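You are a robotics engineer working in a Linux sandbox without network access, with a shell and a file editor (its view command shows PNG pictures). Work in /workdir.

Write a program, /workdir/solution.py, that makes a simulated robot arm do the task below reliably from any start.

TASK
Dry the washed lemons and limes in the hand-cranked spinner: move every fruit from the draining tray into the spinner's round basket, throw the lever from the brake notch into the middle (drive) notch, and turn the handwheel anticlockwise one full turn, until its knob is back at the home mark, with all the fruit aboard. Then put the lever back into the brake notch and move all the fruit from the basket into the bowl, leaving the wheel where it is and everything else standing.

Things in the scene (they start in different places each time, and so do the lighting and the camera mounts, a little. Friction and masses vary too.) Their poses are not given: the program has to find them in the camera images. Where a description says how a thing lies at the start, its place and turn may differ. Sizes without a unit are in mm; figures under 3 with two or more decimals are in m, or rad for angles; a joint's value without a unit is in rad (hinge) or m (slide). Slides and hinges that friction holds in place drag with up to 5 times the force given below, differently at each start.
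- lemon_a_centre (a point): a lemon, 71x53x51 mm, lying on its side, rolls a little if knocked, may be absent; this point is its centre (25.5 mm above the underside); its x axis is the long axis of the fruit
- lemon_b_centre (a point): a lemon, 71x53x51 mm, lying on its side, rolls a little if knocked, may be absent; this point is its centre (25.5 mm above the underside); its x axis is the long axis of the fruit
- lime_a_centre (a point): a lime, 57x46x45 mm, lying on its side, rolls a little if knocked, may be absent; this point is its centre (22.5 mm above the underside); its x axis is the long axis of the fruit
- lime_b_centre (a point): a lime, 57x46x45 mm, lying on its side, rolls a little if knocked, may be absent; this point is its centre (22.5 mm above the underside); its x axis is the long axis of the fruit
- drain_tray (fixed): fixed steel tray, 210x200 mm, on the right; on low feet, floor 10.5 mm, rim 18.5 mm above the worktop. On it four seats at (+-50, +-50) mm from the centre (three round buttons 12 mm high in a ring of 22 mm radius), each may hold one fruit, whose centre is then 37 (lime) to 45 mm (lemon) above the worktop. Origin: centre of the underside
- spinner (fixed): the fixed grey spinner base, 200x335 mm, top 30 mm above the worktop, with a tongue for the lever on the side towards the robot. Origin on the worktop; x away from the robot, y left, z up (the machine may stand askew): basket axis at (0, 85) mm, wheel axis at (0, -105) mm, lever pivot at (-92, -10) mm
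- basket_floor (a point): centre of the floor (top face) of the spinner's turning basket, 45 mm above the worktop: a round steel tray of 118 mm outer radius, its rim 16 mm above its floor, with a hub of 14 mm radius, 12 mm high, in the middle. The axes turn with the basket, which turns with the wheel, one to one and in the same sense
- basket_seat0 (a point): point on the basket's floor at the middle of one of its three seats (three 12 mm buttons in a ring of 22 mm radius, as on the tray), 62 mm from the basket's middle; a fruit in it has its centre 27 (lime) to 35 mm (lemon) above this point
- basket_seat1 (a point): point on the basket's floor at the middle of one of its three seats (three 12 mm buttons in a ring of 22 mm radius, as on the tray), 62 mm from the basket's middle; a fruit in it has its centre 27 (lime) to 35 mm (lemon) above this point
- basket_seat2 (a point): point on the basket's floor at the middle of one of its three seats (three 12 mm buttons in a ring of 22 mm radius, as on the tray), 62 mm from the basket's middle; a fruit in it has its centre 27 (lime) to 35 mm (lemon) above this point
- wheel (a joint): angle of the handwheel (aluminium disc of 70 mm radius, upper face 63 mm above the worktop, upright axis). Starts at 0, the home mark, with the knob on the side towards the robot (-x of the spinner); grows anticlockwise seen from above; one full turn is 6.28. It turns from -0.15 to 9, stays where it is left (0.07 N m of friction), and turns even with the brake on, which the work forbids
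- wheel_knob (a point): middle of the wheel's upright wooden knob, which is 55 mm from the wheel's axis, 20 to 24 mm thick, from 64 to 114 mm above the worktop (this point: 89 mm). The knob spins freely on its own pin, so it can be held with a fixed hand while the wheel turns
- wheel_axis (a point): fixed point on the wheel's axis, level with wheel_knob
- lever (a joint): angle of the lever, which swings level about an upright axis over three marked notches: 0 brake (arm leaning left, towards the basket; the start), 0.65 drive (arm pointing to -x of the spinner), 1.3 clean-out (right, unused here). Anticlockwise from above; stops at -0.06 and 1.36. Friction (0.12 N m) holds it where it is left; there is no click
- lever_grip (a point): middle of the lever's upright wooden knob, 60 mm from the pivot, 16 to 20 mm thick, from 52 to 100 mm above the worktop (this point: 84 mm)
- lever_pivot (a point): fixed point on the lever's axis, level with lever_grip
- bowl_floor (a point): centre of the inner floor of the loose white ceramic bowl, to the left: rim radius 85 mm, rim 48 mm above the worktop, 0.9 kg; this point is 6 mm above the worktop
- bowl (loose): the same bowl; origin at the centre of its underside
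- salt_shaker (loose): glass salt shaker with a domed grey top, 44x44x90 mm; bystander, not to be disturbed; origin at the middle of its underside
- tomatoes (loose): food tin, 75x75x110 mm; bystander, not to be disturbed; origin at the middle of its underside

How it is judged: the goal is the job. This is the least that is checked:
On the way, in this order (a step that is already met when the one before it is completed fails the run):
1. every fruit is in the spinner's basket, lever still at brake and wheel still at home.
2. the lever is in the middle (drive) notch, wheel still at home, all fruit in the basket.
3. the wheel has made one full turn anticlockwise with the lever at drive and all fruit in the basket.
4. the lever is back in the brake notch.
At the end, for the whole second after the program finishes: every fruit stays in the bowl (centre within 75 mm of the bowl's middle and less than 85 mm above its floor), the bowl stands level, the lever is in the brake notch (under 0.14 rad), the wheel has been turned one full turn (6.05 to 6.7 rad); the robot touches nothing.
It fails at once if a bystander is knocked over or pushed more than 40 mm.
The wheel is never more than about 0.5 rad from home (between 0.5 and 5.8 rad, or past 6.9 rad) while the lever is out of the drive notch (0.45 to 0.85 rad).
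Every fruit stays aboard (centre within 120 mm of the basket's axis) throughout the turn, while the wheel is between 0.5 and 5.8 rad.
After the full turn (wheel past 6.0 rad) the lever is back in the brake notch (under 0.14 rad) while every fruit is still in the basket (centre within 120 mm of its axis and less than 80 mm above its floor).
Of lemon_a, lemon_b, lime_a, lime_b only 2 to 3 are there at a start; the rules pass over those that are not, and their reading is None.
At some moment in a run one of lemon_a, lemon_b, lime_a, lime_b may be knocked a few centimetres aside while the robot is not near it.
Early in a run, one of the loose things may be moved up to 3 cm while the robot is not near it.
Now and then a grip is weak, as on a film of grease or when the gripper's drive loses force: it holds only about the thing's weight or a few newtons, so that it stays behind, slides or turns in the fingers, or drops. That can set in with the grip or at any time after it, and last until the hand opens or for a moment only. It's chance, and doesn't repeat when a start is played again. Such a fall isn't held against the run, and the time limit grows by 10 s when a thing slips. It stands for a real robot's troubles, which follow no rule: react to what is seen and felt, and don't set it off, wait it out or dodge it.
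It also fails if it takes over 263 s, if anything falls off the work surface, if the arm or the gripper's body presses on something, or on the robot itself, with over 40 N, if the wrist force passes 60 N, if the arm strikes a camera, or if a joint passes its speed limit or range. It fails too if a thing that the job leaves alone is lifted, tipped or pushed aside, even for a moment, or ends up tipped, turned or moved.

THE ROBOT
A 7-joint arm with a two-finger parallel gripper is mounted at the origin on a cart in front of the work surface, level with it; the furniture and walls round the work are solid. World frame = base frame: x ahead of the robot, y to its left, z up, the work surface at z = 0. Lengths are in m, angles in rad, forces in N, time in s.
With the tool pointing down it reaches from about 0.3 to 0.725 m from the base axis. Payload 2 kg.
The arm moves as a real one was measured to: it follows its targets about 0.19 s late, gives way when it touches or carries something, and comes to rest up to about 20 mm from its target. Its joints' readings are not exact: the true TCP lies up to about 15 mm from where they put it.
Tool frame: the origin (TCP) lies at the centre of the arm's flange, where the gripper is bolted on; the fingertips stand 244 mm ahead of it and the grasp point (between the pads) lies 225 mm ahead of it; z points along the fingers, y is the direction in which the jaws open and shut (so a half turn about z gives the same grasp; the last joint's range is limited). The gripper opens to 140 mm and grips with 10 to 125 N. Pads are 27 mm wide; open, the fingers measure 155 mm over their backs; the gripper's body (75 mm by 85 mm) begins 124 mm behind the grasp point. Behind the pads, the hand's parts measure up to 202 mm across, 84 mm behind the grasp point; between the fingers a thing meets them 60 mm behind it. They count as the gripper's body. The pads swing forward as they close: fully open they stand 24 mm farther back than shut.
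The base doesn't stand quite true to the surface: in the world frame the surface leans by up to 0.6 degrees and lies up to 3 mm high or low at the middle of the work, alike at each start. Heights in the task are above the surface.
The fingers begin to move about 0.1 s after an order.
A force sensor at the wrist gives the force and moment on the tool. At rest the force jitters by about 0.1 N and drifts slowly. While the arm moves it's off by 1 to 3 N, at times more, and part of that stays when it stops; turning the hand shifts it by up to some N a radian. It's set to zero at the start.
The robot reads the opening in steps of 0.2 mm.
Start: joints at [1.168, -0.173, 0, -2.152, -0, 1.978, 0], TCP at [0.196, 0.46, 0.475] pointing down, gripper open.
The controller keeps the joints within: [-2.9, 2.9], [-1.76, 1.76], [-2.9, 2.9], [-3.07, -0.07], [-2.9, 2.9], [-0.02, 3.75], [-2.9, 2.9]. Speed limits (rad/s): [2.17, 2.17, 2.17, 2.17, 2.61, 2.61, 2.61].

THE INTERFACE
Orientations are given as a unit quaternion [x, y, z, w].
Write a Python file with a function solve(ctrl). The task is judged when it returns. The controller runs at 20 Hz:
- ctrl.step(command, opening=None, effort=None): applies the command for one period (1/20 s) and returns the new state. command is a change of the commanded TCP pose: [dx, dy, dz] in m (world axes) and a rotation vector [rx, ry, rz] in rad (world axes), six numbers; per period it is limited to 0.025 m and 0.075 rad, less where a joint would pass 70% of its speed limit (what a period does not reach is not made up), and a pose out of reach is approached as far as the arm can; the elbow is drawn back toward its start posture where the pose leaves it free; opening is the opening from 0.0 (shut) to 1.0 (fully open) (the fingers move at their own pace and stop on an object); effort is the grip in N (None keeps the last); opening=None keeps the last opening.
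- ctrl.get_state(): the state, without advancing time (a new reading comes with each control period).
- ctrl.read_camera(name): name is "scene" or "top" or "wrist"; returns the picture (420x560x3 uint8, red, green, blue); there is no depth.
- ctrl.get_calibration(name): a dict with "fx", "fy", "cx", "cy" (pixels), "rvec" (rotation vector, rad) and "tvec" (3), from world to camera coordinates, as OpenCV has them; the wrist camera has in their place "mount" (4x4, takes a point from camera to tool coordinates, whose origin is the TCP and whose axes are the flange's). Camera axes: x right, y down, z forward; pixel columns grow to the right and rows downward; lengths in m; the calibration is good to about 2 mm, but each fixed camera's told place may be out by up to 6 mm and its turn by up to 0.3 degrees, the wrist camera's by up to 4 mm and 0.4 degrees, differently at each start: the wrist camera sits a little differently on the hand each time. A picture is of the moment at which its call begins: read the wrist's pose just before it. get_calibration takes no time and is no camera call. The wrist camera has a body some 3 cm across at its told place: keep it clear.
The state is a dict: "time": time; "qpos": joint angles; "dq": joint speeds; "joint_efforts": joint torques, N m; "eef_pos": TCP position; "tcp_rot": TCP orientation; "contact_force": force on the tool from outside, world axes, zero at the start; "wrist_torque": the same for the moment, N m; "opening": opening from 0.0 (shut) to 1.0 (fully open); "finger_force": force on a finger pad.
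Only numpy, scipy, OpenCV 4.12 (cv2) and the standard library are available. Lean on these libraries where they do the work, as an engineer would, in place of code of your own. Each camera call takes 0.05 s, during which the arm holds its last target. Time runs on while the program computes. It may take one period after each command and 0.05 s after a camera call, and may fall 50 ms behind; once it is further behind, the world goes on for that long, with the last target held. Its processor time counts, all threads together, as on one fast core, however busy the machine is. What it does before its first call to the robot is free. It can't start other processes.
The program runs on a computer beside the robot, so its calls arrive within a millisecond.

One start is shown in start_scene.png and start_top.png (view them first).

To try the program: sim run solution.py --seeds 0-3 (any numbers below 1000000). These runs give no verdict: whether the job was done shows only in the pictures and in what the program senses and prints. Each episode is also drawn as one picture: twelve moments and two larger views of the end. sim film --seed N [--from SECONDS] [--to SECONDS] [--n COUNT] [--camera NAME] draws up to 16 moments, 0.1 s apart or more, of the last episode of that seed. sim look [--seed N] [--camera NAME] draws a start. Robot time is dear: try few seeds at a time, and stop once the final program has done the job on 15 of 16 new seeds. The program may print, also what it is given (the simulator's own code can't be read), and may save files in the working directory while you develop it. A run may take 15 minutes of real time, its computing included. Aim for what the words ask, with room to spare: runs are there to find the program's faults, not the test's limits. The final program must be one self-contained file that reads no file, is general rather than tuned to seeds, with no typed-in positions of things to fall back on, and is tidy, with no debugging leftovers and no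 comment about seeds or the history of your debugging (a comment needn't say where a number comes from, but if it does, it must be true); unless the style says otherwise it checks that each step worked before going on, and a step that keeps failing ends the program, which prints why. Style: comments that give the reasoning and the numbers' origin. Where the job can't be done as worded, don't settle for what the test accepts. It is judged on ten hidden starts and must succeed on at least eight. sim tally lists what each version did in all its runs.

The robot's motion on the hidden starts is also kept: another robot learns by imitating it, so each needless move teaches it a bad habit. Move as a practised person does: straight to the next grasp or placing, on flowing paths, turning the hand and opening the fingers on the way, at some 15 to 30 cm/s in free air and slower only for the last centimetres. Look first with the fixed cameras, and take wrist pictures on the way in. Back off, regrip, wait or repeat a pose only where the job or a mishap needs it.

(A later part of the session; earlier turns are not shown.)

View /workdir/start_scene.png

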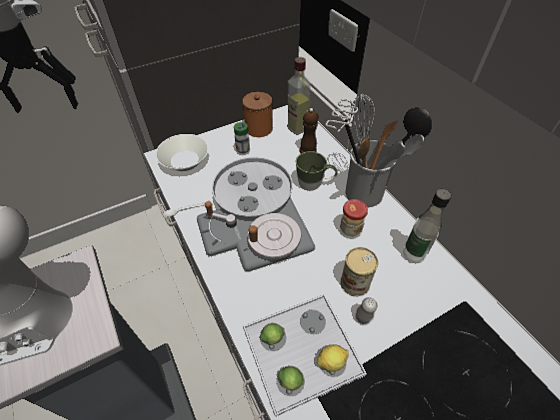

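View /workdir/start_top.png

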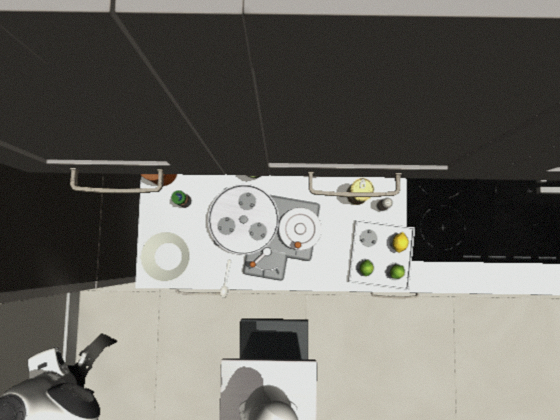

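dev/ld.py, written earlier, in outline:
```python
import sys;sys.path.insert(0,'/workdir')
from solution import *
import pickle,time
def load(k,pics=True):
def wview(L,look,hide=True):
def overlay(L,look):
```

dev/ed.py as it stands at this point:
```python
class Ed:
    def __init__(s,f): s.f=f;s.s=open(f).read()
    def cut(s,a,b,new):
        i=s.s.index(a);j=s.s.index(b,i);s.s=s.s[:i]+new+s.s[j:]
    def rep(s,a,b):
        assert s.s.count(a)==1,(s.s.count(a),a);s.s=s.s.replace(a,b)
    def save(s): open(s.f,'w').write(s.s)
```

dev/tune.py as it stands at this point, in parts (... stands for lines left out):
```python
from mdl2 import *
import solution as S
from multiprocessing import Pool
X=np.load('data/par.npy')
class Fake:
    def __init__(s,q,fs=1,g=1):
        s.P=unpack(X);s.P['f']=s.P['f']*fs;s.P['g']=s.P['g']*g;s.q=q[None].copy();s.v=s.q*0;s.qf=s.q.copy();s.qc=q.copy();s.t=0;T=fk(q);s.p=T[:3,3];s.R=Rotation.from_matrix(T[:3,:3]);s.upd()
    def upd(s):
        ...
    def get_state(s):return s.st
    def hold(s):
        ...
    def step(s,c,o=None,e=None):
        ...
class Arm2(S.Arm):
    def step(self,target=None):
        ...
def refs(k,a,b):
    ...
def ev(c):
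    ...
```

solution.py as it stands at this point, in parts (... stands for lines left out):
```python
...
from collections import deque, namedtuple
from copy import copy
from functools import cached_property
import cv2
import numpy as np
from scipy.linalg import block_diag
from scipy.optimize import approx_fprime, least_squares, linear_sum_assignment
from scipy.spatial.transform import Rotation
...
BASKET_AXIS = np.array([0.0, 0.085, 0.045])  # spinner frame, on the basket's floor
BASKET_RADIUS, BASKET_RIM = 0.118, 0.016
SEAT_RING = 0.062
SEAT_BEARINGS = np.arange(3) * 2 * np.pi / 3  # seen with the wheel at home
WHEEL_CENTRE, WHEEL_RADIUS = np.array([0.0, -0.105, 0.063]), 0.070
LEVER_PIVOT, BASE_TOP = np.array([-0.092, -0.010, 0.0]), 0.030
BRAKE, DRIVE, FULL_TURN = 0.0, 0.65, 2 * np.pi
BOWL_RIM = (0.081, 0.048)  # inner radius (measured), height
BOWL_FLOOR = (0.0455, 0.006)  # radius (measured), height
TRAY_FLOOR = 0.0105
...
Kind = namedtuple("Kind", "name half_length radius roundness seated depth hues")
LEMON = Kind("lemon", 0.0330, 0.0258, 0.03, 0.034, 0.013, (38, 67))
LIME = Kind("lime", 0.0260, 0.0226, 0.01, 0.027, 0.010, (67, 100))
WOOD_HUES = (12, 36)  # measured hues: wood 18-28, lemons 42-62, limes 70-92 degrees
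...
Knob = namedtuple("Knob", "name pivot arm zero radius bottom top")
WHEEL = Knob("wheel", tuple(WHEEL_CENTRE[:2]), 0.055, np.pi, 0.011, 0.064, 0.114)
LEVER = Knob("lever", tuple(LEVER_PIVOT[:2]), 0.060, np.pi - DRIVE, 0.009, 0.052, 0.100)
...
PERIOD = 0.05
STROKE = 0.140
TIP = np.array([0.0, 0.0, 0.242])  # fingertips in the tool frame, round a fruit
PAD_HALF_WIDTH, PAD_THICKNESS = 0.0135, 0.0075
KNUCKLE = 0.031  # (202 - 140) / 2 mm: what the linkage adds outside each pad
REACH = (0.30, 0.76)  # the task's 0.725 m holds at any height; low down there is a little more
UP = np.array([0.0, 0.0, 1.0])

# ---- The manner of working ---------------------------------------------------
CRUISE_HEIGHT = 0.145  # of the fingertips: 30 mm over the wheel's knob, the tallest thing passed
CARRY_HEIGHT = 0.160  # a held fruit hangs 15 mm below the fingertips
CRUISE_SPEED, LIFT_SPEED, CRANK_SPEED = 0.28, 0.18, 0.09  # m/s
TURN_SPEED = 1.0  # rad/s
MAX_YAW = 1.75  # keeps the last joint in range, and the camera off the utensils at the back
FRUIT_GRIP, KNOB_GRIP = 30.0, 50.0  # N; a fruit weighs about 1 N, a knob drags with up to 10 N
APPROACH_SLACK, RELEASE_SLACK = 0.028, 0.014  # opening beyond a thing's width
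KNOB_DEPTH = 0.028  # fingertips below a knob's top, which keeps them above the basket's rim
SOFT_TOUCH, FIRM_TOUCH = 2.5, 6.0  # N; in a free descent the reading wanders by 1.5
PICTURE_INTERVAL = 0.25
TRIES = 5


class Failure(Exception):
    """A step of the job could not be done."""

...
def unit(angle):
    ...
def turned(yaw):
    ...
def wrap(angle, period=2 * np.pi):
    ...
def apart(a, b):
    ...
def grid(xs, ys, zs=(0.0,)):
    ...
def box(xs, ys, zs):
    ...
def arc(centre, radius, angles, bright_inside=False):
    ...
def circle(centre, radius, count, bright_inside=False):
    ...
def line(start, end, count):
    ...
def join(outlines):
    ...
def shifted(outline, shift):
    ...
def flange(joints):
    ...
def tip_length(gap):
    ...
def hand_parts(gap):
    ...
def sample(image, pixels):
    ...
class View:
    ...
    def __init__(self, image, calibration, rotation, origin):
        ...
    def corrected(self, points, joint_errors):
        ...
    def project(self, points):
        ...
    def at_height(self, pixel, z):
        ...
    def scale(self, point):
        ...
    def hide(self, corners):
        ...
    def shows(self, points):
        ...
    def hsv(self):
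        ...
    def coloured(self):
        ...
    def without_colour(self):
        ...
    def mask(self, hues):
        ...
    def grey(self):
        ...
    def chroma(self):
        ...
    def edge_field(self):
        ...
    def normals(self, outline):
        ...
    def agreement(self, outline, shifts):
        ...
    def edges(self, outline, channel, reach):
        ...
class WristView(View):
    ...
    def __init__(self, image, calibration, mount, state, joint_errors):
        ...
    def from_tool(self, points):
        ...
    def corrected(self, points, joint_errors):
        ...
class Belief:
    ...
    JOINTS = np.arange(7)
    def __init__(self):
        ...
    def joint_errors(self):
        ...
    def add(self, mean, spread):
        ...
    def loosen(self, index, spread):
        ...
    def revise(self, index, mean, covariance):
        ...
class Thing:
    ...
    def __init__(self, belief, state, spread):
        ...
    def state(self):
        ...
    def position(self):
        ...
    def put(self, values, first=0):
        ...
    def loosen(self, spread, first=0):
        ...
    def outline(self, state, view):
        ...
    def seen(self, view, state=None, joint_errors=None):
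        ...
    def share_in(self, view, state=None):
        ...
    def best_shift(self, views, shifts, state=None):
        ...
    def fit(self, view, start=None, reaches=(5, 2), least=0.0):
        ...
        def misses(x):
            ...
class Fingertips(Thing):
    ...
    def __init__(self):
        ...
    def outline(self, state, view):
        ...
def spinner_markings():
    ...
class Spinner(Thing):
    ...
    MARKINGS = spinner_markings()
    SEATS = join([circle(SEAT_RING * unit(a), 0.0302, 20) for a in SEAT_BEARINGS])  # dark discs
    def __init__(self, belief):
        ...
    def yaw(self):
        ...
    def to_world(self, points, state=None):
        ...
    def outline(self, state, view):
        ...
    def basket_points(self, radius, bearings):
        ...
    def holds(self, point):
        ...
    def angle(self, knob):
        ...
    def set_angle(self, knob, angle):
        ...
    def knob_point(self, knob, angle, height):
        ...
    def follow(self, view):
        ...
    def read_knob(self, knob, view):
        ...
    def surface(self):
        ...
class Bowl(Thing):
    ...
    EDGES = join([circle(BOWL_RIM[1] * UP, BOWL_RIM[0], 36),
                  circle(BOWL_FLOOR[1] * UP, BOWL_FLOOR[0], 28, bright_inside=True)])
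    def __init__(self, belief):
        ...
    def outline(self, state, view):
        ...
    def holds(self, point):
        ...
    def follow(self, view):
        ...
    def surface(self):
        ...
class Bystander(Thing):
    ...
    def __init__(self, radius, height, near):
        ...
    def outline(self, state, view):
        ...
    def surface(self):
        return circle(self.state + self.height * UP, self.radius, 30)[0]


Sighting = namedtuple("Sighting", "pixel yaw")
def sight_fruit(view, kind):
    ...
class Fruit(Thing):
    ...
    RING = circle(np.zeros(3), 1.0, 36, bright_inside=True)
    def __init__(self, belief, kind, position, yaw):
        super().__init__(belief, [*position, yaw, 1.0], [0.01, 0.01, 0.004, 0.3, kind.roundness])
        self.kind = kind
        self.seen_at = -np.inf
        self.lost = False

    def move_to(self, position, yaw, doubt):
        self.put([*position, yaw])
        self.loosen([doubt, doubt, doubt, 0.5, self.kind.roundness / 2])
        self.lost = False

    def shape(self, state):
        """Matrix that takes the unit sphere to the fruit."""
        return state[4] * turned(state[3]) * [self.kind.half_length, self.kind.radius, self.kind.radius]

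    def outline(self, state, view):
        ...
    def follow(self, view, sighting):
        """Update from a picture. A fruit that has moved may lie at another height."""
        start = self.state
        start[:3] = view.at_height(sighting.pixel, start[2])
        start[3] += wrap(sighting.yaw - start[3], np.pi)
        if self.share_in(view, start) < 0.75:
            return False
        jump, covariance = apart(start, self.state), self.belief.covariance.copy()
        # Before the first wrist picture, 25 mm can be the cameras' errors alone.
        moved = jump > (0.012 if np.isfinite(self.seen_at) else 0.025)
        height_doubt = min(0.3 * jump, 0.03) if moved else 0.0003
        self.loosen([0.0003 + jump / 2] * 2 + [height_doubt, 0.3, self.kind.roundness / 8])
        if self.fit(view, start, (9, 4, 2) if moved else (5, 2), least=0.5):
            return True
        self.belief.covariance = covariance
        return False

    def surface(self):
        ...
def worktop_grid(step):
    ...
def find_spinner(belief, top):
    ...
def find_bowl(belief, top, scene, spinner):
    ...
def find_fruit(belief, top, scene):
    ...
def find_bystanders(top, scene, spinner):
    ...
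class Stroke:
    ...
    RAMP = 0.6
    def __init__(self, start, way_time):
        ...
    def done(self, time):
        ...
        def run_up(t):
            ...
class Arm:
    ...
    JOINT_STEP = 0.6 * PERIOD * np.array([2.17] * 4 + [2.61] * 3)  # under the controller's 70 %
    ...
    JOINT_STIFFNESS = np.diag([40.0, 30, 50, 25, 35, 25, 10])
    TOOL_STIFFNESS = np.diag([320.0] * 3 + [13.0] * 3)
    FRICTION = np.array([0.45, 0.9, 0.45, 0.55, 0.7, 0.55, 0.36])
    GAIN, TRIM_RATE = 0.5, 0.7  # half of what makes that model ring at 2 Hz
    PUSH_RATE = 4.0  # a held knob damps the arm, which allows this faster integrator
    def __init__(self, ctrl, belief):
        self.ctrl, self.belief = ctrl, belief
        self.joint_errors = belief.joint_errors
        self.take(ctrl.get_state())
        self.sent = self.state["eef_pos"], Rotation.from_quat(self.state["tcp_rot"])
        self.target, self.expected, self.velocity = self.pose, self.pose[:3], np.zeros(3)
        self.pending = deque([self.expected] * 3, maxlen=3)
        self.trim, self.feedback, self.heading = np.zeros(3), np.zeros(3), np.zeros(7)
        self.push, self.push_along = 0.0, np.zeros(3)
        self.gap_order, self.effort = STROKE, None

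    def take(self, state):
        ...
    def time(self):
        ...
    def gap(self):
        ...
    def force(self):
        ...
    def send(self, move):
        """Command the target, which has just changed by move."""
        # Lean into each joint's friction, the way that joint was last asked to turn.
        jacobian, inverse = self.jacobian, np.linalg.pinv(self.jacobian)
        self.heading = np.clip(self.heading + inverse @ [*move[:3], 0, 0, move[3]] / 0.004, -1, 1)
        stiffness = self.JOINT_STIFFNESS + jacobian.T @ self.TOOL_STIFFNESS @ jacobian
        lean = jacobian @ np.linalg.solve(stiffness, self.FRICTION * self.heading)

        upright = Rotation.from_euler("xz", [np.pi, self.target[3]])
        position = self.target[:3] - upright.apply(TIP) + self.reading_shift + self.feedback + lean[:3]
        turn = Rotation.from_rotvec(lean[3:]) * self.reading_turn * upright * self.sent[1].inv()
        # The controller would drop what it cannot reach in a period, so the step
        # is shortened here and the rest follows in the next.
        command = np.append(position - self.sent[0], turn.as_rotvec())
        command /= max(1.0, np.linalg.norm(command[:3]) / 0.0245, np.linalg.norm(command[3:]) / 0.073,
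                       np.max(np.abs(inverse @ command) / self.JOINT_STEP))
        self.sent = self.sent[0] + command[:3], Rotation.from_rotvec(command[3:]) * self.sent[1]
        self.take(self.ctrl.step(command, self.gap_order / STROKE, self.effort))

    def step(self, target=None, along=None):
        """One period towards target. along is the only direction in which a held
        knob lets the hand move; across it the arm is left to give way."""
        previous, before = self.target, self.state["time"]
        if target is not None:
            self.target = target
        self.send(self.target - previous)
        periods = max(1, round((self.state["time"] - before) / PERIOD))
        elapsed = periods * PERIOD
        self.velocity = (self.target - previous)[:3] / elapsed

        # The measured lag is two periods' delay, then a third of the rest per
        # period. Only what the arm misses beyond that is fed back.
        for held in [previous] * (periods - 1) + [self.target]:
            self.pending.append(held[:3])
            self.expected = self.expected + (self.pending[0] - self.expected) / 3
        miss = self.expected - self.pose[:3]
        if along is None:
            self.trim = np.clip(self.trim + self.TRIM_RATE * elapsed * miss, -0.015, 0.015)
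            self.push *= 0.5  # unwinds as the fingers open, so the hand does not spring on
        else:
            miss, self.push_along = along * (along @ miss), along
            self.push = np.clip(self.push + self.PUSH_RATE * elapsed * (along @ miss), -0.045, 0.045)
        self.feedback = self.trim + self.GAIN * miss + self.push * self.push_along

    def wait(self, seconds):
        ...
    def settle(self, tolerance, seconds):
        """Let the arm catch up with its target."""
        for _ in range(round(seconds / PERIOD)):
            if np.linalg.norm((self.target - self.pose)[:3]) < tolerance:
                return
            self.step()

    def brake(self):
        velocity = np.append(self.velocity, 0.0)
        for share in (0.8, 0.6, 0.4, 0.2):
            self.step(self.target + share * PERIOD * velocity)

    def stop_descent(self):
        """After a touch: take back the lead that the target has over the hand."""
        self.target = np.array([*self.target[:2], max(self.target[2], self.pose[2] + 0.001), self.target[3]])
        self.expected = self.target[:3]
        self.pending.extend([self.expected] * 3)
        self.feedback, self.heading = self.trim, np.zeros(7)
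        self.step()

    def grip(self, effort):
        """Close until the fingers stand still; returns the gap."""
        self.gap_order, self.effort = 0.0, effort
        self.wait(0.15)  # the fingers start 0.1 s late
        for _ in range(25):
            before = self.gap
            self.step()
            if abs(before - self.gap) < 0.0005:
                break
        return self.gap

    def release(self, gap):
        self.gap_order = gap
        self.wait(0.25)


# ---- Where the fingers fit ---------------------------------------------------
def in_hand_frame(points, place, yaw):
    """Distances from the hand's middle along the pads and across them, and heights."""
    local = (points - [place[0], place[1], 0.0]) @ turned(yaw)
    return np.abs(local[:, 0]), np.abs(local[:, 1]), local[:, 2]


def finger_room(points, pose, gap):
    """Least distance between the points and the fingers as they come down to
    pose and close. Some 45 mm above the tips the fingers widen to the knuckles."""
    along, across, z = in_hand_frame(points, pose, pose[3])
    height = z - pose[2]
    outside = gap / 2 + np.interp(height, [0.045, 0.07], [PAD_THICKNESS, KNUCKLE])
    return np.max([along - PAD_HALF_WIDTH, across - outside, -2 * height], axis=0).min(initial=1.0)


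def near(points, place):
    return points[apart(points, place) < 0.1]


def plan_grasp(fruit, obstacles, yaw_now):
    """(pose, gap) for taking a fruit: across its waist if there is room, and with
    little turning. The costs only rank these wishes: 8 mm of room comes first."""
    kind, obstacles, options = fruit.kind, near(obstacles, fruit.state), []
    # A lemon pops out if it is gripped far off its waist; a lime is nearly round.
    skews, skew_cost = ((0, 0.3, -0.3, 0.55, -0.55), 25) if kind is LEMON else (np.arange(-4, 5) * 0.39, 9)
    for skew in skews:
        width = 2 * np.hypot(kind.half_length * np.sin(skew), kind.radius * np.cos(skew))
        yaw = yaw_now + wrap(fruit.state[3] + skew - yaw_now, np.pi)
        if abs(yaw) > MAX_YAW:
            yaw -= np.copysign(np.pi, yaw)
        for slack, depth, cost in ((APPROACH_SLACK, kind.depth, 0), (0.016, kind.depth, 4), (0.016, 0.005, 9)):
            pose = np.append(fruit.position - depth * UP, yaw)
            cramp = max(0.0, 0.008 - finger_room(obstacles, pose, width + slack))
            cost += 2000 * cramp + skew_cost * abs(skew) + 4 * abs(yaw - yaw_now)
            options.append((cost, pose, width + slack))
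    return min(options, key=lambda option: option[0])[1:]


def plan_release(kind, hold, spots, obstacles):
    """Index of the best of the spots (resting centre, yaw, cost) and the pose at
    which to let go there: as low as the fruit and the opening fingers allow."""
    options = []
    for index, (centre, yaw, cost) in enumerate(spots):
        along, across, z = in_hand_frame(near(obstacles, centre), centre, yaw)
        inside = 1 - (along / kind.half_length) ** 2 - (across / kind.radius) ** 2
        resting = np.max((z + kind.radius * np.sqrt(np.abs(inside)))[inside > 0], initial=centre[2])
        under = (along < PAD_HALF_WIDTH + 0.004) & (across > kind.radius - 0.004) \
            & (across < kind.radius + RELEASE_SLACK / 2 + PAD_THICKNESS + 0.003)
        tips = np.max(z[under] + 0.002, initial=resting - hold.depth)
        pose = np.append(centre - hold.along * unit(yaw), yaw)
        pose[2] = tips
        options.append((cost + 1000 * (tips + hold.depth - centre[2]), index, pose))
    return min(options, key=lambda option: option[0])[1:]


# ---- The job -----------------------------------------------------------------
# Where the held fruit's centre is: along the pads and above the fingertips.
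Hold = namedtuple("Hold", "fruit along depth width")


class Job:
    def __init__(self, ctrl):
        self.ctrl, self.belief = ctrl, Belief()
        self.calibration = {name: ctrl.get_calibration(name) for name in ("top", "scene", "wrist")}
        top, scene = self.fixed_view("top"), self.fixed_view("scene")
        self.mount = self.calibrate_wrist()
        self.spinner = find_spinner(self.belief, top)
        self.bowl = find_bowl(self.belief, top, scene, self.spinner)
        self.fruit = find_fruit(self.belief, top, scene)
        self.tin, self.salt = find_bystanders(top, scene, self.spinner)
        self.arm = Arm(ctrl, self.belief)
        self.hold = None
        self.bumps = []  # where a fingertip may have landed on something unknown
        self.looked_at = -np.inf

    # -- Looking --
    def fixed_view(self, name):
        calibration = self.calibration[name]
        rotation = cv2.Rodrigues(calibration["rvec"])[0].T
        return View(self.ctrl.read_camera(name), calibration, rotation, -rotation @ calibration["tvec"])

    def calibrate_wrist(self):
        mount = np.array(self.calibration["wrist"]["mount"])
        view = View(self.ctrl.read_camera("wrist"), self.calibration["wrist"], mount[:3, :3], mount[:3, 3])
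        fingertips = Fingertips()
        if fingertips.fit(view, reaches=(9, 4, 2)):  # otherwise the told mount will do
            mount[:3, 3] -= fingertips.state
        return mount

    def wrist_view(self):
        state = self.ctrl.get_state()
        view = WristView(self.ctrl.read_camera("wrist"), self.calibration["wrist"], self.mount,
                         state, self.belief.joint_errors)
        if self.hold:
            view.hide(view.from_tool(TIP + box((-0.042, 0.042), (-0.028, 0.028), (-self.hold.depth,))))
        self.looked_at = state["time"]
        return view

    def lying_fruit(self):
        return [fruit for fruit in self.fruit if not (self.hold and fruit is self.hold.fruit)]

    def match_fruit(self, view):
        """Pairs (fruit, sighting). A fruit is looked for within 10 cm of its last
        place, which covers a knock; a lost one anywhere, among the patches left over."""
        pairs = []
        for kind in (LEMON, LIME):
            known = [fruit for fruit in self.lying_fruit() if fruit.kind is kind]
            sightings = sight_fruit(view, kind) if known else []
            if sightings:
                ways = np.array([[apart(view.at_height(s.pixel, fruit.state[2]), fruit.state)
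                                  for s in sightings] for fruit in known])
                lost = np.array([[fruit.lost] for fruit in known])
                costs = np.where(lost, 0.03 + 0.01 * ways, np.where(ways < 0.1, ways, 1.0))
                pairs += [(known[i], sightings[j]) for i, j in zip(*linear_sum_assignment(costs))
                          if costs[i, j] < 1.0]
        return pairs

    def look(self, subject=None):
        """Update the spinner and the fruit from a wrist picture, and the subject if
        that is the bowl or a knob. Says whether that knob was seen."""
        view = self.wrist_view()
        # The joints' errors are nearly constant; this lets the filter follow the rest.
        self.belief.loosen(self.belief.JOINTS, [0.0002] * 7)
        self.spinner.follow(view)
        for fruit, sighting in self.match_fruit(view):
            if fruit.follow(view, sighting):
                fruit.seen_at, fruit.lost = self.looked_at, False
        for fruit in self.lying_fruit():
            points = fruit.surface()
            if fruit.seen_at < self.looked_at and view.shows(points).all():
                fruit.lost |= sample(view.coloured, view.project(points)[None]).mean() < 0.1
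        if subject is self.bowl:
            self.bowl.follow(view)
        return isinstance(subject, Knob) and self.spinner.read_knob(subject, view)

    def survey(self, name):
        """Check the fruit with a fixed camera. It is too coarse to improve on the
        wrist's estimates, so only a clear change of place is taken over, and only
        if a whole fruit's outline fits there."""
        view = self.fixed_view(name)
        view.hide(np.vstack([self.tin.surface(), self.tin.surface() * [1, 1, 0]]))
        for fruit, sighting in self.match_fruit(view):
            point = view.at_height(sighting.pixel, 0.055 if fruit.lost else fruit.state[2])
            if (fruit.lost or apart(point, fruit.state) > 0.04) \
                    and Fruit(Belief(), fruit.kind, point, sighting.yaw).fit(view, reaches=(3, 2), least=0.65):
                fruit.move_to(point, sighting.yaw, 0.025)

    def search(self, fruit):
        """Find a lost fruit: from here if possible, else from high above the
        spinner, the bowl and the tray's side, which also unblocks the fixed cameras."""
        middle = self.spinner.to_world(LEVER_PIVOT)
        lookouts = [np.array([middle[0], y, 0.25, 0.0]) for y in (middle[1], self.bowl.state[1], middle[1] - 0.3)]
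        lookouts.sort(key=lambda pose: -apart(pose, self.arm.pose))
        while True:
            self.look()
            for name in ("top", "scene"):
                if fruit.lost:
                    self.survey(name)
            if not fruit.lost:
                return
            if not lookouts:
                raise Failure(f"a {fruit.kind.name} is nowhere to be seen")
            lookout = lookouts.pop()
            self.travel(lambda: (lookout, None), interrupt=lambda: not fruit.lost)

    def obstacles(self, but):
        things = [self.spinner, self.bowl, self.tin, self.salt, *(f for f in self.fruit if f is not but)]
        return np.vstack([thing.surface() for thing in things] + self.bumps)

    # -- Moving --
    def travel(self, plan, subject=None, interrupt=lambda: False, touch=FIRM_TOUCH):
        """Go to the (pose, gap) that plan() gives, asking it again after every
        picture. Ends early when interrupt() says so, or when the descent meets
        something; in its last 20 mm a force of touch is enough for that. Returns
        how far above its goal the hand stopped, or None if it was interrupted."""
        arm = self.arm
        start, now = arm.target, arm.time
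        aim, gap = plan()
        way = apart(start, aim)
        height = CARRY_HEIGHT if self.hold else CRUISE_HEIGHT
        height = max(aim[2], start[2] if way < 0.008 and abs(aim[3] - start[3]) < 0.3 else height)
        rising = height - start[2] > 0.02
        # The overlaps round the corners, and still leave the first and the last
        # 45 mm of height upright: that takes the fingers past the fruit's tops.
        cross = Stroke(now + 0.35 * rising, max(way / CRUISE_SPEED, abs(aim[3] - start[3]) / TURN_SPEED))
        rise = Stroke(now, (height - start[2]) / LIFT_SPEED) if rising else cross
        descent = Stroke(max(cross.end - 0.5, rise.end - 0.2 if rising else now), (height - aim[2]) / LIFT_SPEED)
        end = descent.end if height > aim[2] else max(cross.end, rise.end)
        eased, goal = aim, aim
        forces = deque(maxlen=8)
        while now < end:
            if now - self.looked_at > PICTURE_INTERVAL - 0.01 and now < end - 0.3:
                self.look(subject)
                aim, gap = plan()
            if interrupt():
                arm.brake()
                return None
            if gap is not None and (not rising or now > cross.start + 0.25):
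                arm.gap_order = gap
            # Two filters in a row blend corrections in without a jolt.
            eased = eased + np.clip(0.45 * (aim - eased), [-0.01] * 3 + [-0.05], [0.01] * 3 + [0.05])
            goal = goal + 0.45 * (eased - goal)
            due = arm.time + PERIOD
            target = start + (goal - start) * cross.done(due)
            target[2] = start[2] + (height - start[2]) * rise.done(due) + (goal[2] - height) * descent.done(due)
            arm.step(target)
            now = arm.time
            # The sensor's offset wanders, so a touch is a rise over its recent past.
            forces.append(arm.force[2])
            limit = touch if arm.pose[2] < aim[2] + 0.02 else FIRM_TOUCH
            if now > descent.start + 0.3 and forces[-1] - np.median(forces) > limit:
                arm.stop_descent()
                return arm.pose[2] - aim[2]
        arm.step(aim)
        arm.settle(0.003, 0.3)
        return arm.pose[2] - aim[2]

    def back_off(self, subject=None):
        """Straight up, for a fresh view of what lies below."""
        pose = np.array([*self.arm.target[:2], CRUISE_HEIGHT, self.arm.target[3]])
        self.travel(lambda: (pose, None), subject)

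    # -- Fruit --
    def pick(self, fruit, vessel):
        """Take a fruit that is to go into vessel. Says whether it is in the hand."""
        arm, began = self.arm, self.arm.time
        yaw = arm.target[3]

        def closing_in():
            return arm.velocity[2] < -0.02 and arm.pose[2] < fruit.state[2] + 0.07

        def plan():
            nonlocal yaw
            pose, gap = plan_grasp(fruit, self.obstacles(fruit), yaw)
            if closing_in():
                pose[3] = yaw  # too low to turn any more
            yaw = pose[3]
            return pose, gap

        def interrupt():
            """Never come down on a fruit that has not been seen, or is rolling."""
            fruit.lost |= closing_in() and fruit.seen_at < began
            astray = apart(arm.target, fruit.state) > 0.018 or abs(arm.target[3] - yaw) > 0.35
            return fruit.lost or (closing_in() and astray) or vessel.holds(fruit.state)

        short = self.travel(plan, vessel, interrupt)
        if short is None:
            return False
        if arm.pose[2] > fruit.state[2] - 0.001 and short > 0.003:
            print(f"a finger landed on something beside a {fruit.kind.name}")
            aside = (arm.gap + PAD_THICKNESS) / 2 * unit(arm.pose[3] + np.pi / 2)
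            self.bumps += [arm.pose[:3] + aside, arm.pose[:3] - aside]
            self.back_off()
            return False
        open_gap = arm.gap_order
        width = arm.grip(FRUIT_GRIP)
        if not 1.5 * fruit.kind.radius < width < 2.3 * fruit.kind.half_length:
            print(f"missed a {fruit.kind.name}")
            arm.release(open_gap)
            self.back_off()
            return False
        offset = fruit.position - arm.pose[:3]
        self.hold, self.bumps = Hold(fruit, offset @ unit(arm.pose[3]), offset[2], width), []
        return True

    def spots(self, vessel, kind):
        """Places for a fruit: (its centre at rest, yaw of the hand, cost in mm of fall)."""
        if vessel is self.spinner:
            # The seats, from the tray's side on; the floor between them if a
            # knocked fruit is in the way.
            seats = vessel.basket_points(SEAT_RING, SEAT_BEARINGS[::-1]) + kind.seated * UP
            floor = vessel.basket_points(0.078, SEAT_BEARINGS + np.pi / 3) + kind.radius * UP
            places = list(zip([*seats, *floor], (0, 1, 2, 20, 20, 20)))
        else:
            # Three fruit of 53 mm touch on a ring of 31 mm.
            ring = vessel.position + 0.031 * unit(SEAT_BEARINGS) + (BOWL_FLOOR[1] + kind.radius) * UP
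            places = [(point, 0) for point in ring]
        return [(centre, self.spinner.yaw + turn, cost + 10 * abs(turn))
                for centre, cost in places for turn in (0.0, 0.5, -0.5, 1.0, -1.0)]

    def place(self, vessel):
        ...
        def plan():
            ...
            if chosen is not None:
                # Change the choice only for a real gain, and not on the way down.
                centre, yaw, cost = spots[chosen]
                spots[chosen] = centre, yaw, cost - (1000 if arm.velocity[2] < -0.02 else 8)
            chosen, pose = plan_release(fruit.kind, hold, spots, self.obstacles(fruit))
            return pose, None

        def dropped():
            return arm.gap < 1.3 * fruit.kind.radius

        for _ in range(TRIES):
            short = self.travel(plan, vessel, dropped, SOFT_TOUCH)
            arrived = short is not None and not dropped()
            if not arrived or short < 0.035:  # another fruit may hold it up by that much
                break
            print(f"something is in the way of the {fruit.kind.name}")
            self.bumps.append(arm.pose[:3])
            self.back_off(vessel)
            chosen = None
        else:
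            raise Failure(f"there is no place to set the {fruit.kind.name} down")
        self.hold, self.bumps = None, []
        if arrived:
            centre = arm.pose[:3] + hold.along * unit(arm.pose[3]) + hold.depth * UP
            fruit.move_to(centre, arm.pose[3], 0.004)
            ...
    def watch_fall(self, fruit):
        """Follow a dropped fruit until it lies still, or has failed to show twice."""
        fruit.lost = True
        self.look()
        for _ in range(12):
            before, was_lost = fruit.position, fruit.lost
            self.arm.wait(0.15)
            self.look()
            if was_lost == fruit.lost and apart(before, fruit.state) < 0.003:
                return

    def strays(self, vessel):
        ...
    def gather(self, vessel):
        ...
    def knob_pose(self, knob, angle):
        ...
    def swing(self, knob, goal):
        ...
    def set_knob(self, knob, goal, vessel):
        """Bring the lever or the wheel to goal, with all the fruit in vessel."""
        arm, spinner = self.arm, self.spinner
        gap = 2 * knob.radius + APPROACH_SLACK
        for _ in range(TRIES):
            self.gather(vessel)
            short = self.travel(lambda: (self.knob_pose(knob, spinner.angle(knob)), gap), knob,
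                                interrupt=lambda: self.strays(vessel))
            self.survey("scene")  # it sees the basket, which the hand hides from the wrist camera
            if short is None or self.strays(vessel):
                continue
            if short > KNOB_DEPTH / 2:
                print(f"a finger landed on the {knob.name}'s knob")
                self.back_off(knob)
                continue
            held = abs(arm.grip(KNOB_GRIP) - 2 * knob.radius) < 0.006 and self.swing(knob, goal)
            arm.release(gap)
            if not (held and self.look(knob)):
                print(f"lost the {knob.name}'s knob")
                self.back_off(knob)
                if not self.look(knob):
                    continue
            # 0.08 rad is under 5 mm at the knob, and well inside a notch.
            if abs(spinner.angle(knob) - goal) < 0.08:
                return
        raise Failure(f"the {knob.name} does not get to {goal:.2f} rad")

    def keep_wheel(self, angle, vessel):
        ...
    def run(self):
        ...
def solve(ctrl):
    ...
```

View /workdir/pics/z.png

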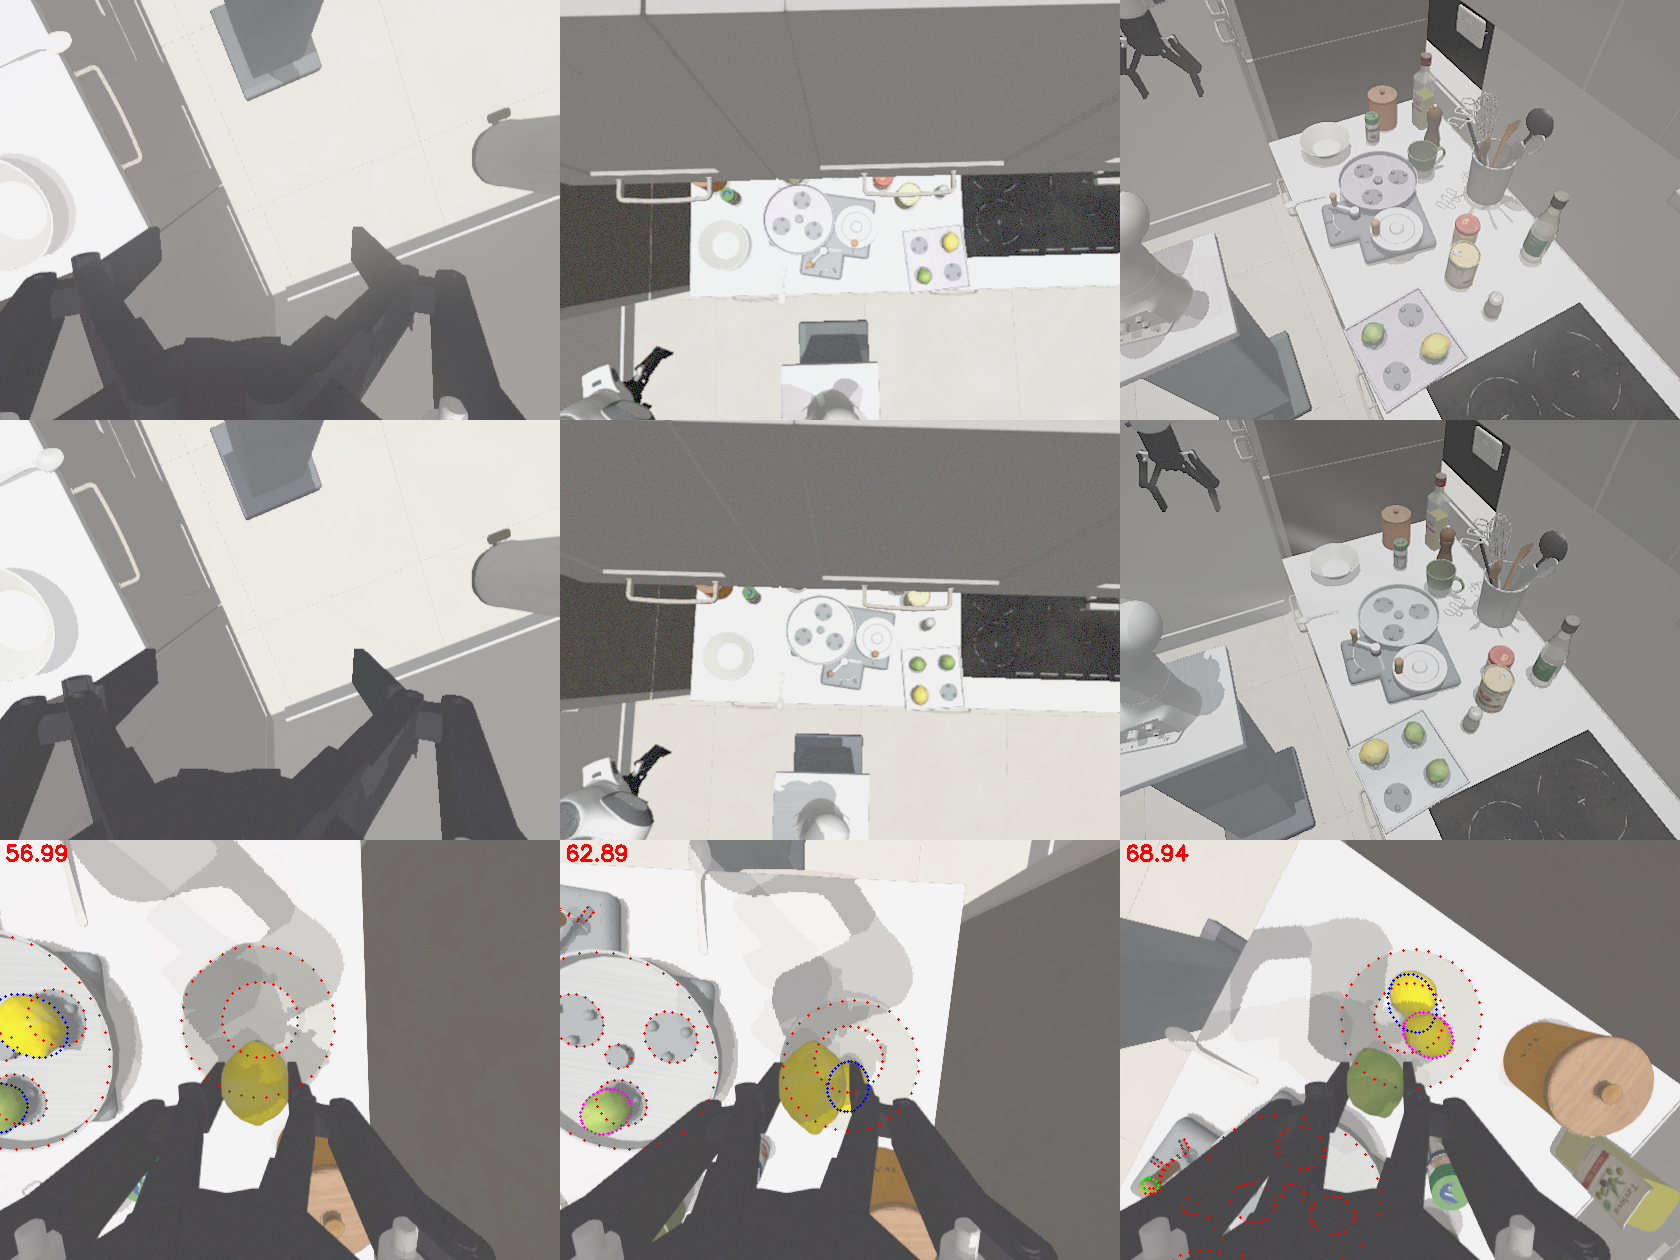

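```bash
cd /workdir && export OMP_NUM_THREADS=1 OPENBLAS_NUM_THREADS=1 && cat > dev/room3.py <<'E'
from ld import *
def fv(D,n):
    c=D['cal_'+n];R=cv2.Rodrigues(c['rvec'])[0].T
    return View(D[n],c,R,-R@c['tvec'])
for k in range(16):
    D=pickle.load(open(f'/workdir/data/start_{k}.pkl','rb'))
    top,scene=fv(D,'top'),fv(D,'scene');B=Belief();sp=find_spinner(B,top);F=find_fruit(B,top,scene);tin,salt=find_bystanders(top,scene,sp)
    o=[]
    for f in F:
        pose,gap=plan_grasp(f,np.zeros((0,3)),0.)
        o.append('%s d=%3.0f/%3.0f room=%3.0f/%3.0f'%(f.kind.name[:3],*[1e3*(apart(f.state,t.state)-t.radius) for t in(tin,salt)],*[1e3*finger_room(t.surface(),pose,gap) for t in (tin,salt)]))
    print(k,' | '.join(o))
E
python3 dev/room3.py
```

```text
0 lem d=327/219 room=213/139 | lem d=209/110 room=120/ 59 | lim d=234/127 room=126/ 59
1 lem d=134/109 room= 54/ 74 | lim d=260/196 room=245/171 | lim d=172/ 99 room= 98/ 36
2 lem d=233/124 room=128/ 88 | lim d=171/125 room= 99/ 94 | lim d=307/219 room=238/135
3 lem d=238/129 room=160/ 77 | lim d=290/192 room=166/124
4 lem d=172/152 room= 95/135 | lim d=233/267 room=220/227
5 lem d=248/126 room=132/ 57 | lim d=309/206 room=214/170
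6 lem d=156/131 room= 84/ 60 | lim d=199/112 room=186/ 84
7 lem d=101/102 room= 26/ 78 | lem d=157/108 room=103/ 42 | lim d=235/202 room=157/151
8 lem d=203/120 room=131/ 68 | lim d=262/214 room=224/200 | lim d=288/214 room=236/146
9 lem d=267/203 room=179/116 | lem d=187/109 room=101/ 44 | lim d=220/187 room=137/117
10 lem d=218/268 room=119/169 | lem d=118/173 room=104/130
11 lem d=338/236 room=322/212 | lem d=312/233 room=269/159 | lim d=252/142 room=144/ 69
12 lem d=292/223 room=278/202 | lim d=189/123 room=115/ 71 | lim d=207/124 room=187/106
13 lem d=262/191 room=249/159 | lim d=200/ 88 room=187/ 72
14 lem d=246/195 room=232/166 | lim d=215/203 room=199/179
15 lem d=305/222 room=284/192 | lim d=323/229 room=197/134
```

```bash
cd /workdir && cp solution.py dev/solution_v3.py && cat > dev/p3.py <<'E'
from ed import Ed
e=Ed('/workdir/solution.py')
e.rep('''CRUISE_SPEED, LIFT_SPEED, CRANK_SPEED = 0.28, 0.18, 0.09  # m/s
''','''CRUISE_SPEED, LIFT_SPEED, CRANK_SPEED = 0.28, 0.18, 0.09  # m/s
STRETCH_SPEED = 0.18  # m/s towards or away from the base, which is all the elbow allows far out
''')
e.rep('''SOFT_TOUCH, FIRM_TOUCH = 2.5, 6.0  # N; in a free descent the reading wanders by 1.5
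''','''SOFT_TOUCH, FIRM_TOUCH, BLOCKED = 2.5, 6.0, 12.0  # N; in a free descent the reading wanders by 1.5
LOWEST_TIPS = 0.015  # over the worktop, which clears the spoon that lies there
''')
e.rep('''        return circle(self.state + self.height * UP, self.radius, 30)[0]
''','''        """Its top edge, widened: with the usual 8 mm of room that allows for the
        30 mm by which it may be moved after it was seen."""
        return circle(self.state + self.height * UP, self.radius + 0.022, 36)[0]
''')
# fruit: upset flag
e.rep('''        self.seen_at = -np.inf
        self.lost = False

    def move_to(self, position, yaw, doubt):
        self.put([*position, yaw])
        self.loosen([doubt, doubt, doubt, 0.5, self.kind.roundness / 2])
        self.lost = False
''','''        self.seen_at = -np.inf
        self.lost = False
        self.upset = False  # knocked or dropped, so it may lie anywhere and against anything

    def move_to(self, position, yaw, doubt, upset):
        self.put([*position, yaw])
        self.loosen([doubt, doubt, doubt, 0.5, self.kind.roundness / 2])
        self.lost, self.upset = False, upset

    def ride(self, axis, angle):
        """Go round with the basket."""
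        self.put([*(axis + turned(angle) @ (self.position - axis)), self.state[3] + angle])
''')
e.rep('''        if self.fit(view, start, (9, 4, 2) if moved else (5, 2), least=0.5):
            return True
''','''        if self.fit(view, start, (9, 4, 2) if moved else (5, 2), least=0.5):
            self.upset |= moved
            return True
''')
e.rep("fruit.move_to(point, sighting.yaw, 0.025)","fruit.move_to(point, sighting.yaw, 0.025, upset=True)")
e.rep("fruit.move_to(centre, arm.pose[3], 0.004)","fruit.move_to(centre, arm.pose[3], 0.004, upset=False)")
# arm
e.rep('''        self.trim, self.feedback, self.heading = np.zeros(3), np.zeros(3), np.zeros(7)
''','''        self.trim = 0.0045 * UP  # the measured sag over the worktop; the rest is learnt
        self.feedback, self.heading = np.zeros(3), np.zeros(7)
''')
e.rep('''        """Command the target, which has just changed by move."""''','''        """Command the target, which has just changed by move. Returns the part of
        the way that is left for the next period."""''')
e.rep('''        self.take(self.ctrl.step(command, self.gap_order / STROKE, self.effort))
''','''        self.take(self.ctrl.step(command, self.gap_order / STROKE, self.effort))
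        return position - self.sent[0]
''')
e.rep('''        self.send(self.target - previous)
''','''        left = self.send(self.target - previous)
''')
e.rep('''        for held in [previous] * (periods - 1) + [self.target]:
            self.pending.append(held[:3])
''','''        for held in [previous[:3]] * (periods - 1) + [self.target[:3] - left]:
            self.pending.append(held)
''')
e.cut("    def brake(self):","    def grip(self, effort)",'''    def brake(self):
        """Run out gently, but do not go on down towards what may have changed."""
        if self.velocity[2] < -0.02 and self.pose[2] < CRUISE_HEIGHT:
            self.halt()
            return
        velocity = np.append(self.velocity, 0.0)
        for share in (0.8, 0.6, 0.4, 0.2):
            self.step(self.target + share * PERIOD * velocity)

    def halt(self):
        """Stop at once, by taking back the lead that the target has over the hand."""
        self.target = np.append(self.pose[:3] + 0.001 * UP, self.target[3])
        self.expected = self.target[:3]
        self.pending.extend([self.expected] * 3)
        self.feedback, self.heading = self.trim, np.zeros(7)
        self.step()

''')
e.cut("def in_hand_frame(","# ---- The job ---",'''def in_hand_frame(points, place, yaw):
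    """Distances from the hand's middle along the pads and across them, and heights."""
    local = (points - [place[0], place[1], 0.0]) @ turned(yaw)
    return np.abs(local[:, 0]), np.abs(local[:, 1]), local[:, 2]


def finger_room(points, pose, gap):
    """Least distance between the points and the fingers as they come down to
    pose and close. Some 45 mm above the tips the fingers widen to the knuckles."""
    along, across, z = in_hand_frame(points, pose, pose[3])
    height = z - pose[2]
    outside = gap / 2 + np.interp(height, [0.045, 0.07], [PAD_THICKNESS, KNUCKLE])
    return np.max([along - PAD_HALF_WIDTH, across - outside, -2 * height], axis=0).min(initial=1.0)


def plan_grasp(fruit, obstacles, yaw_now, turn_cost):
    """(pose, gap) for taking a fruit: across its waist if there is room, and with
    little turning. The costs only rank these wishes: 3 mm of room is a must, 8 mm
    comes next, and the waist matters more on a lemon than on a round lime."""
    kind, options = fruit.kind, []
    obstacles = obstacles[apart(obstacles, fruit.state) < 0.1]
    skew_cost = 25 if kind is LEMON else 9
    for skew in [wrap(yaw_now - fruit.state[3], np.pi), *np.arange(-5, 7) * np.pi / 12]:
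        width = 2 * np.hypot(kind.half_length * np.sin(skew), kind.radius * np.cos(skew))
        yaw = yaw_now + wrap(fruit.state[3] + skew - yaw_now, np.pi)
        if abs(yaw) > MAX_YAW:
            yaw -= np.copysign(np.pi, yaw)
        for slack, depth, cost in ((APPROACH_SLACK, kind.depth, 0), (0.016, kind.depth, 4), (0.016, 0.005, 9)):
            pose = np.array([*fruit.state[:2], max(fruit.state[2] - depth, LOWEST_TIPS), yaw])
            room = finger_room(obstacles, pose, width + slack)
            cost += 8000 * max(0.0, 0.003 - room) + 2000 * max(0.0, 0.008 - room)
            options.append((cost + skew_cost * abs(skew) + turn_cost * abs(yaw - yaw_now), pose, width + slack))
    return min(options, key=lambda option: option[0])[1:]


def plan_release(kind, hold, spots, obstacles, previous):
    """The pose at which to let go over the best of the spots (resting centre, yaw,
    cost in mm of fall): as low as the fruit and the opening fingers allow. A change
    from the previous pose has to save more fall than the detour is worth."""
    centres = np.array([spot[0] for spot in spots])
    middle = centres.mean(axis=0)
    obstacles = obstacles[apart(obstacles, middle) < apart(centres, middle).max() + 0.05]
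    options = []
    for centre, yaw, cost in spots:
        along, across, z = in_hand_frame(obstacles, centre, yaw)
        inside = 1 - (along / kind.half_length) ** 2 - (across / kind.radius) ** 2
        resting = np.max((z + kind.radius * np.sqrt(np.abs(inside)))[inside > 0], initial=centre[2])
        under = (along < PAD_HALF_WIDTH + 0.004) & (across > kind.radius - 0.004) \\
            & (across < kind.radius + RELEASE_SLACK / 2 + PAD_THICKNESS + 0.003)
        tips = np.max(z[under] + 0.002, initial=resting - hold.depth)
        pose = np.array([*(centre - hold.along * unit(yaw))[:2], tips, yaw])
        if previous is not None:
            cost += 250 * apart(pose, previous) + 20 * abs(yaw - previous[3])
        options.append((cost + 1000 * (tips + hold.depth - centre[2]), pose))
    return min(options, key=lambda option: option[0])[1]


''')
e.cut("    def travel(self","    # -- Fruit --",'''    @property
    def safe_height(self):
        return CARRY_HEIGHT if self.hold else CRUISE_HEIGHT

    def travel(self, plan, subject=None, interrupt=lambda: False, touch=FIRM_TOUCH, careful=False):
        """Go to the (pose, gap) that plan() gives, asking it again after every
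        picture. Ends early when interrupt() says so, or when the hand meets
        something; in the last 20 mm a force of touch is enough for that. Returns
        how far above its goal the hand stopped, or None if it was interrupted."""
        arm = self.arm
        start, now = arm.target, arm.time
        aim, gap = plan()
        height = max(aim[2], self.safe_height)
        rising = height - start[2] > 0.02
        way_time = max(apart(start, aim) / CRUISE_SPEED, abs(aim[3] - start[3]) / TURN_SPEED,
                       abs(np.hypot(*aim[:2]) - np.hypot(*start[:2])) / STRETCH_SPEED)
        # The overlaps round the corners, and still leave the first and the last
        # 45 mm of height upright: that takes the fingers past the fruit's tops.
        cross = Stroke(now + 0.35 * (rising and way_time > 0), way_time)
        rise = Stroke(now, (height - start[2]) / LIFT_SPEED) if rising else cross
        descent = Stroke(max(cross.end - 0.5, rise.end - 0.2 if rising else now),
                         (height - aim[2]) / (LIFT_SPEED / 2 if careful else LIFT_SPEED))
        end = descent.end if height > aim[2] else max(cross.end, rise.end)
        eased, goal = aim, aim
        forces = deque(maxlen=8)
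        while now < end:
            if now - self.looked_at > PICTURE_INTERVAL - 0.01 and now < end - 0.3:
                self.look(subject)
                aim, gap = plan()
            if interrupt():
                arm.brake()
                return None
            if gap is not None and (not rising or now > cross.start + 0.25):
                arm.gap_order = gap
            # Two filters in a row blend corrections in without a jolt.
            eased = eased + np.clip(0.45 * (aim - eased), [-0.01] * 3 + [-0.05], [0.01] * 3 + [0.05])
            goal = goal + 0.45 * (eased - goal)
            due = arm.time + PERIOD
            target = start + (goal - start) * cross.done(due)
            target[2] = start[2] + (height - start[2]) * rise.done(due) + (goal[2] - height) * descent.done(due)
            arm.step(target)
            now = arm.time
            # The sensor's offset wanders, so a touch is a rise over its recent past.
            forces.append(arm.force[2])
            limit = touch if arm.pose[2] < aim[2] + 0.02 else FIRM_TOUCH
            touched = now > descent.start + 0.3 and forces[-1] - np.median(forces) > limit
            if touched or -arm.force @ arm.velocity > BLOCKED * np.linalg.norm(arm.velocity):
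                arm.halt()
                return arm.pose[2] - aim[2]
        arm.step(aim)
        arm.settle(0.003, 0.3)
        return arm.pose[2] - aim[2]

    def back_off(self, subject=None):
        """Straight up, for a fresh view of what lies below."""
        pose = np.array([*self.arm.target[:2], self.safe_height, self.arm.target[3]])
        self.travel(lambda: (pose, None), subject)

''')
e.cut("        def closing_in():","        if short is None:\n            return False",'''        def closing_in():
            """The last moment at which the hand, being late, can still stop above the fruit."""
            return arm.velocity[2] < -0.02 and arm.target[2] < fruit.state[2] + fruit.kind.radius + 0.015

        def plan():
            nonlocal yaw
            # Once the hand is on its way down, turning is dearer than a lime's waist.
            coming_down = arm.velocity[2] < -0.02 and apart(arm.target, fruit.state) < 0.08
            pose, gap = plan_grasp(fruit, self.obstacles(fruit), yaw, 15 if coming_down else 4)
            yaw = pose[3]
            return pose, gap

        def interrupt():
            """Never come down on a fruit that has not been seen, or is rolling."""
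            fruit.lost |= closing_in() and fruit.seen_at < began
            astray = apart(arm.target, fruit.state) > 0.018 or abs(arm.target[3] - yaw) > 0.35
            return fruit.lost or (closing_in() and astray) or vessel.holds(fruit.state)

        short = self.travel(plan, vessel, interrupt, careful=fruit.upset)
''')
e.rep('''            self.bumps += [arm.pose[:3] + aside, arm.pose[:3] - aside]
''','''            self.bumps += [arm.pose[:3] + aside, arm.pose[:3] - aside]
            fruit.upset = True
''')
e.cut("        else:\n            # Three fruit of 53","        def dropped():",'''        else:
            # The inner ring is on the floor and leaves room for the next fruit; from the
            # outer ones a fruit slides down the wall. The far left is left out, as a
            # tall cupboard stands as little as 30 mm from the rim.
            offsets = np.vstack([circle(np.zeros(3), radius, 12)[0] for radius in (0.024, 0.036, 0.048)])
            floor = vessel.position + (BOWL_FLOOR[1] + kind.radius) * UP
            places = [(floor + offset, 0) for offset in offsets if offset[1] < 0.02]
        return [(centre, self.spinner.yaw + turn, cost + 10 * abs(turn))
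                for centre, cost in places for turn in (0.0, 0.5, -0.5)]

    def place(self, vessel):
        arm, hold, fruit = self.arm, self.hold, self.hold.fruit
        chosen = None

        def plan():
            nonlocal chosen
            spots = self.spots(vessel, fruit.kind)
            if arm.velocity[2] < -0.02 and chosen is not None:
                # On the way down it is too late for another spot.
                spots = [min(spots, key=lambda spot: abs(spot[1] - chosen[3])
                             + apart(spot[0], chosen[:3] + hold.along * unit(chosen[3])))]
            chosen = plan_release(fruit.kind, hold, spots, self.obstacles(fruit), chosen)
            return chosen, None

''')
e.rep('''        fruit.lost = True
        self.look()
''','''        fruit.lost = fruit.upset = True
        self.look()
''')
e.rep('''            held = abs(arm.grip(KNOB_GRIP) - 2 * knob.radius) < 0.006 and self.swing(knob, goal)
            arm.release(gap)
''','''            wheel_before = spinner.angle(WHEEL)
            held = abs(arm.grip(KNOB_GRIP) - 2 * knob.radius) < 0.006 and self.swing(knob, goal)
            for fruit in filter(lambda fruit: spinner.holds(fruit.state), self.fruit):
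                fruit.ride(spinner.to_world(BASKET_AXIS), spinner.angle(WHEEL) - wheel_before)
            arm.release(gap)
''')
e.rep('''            if short is None or self.strays(vessel):
                continue
''','''            if short is None or self.strays(vessel):
                print(f"a fruit has left its place, so the {knob.name} has to wait")
                continue
''')
e.save()
E
cd dev && python3 p3.py && cd .. && python3 -c "import solution" && grep -n "stop_descent\|near(" solution.py
```

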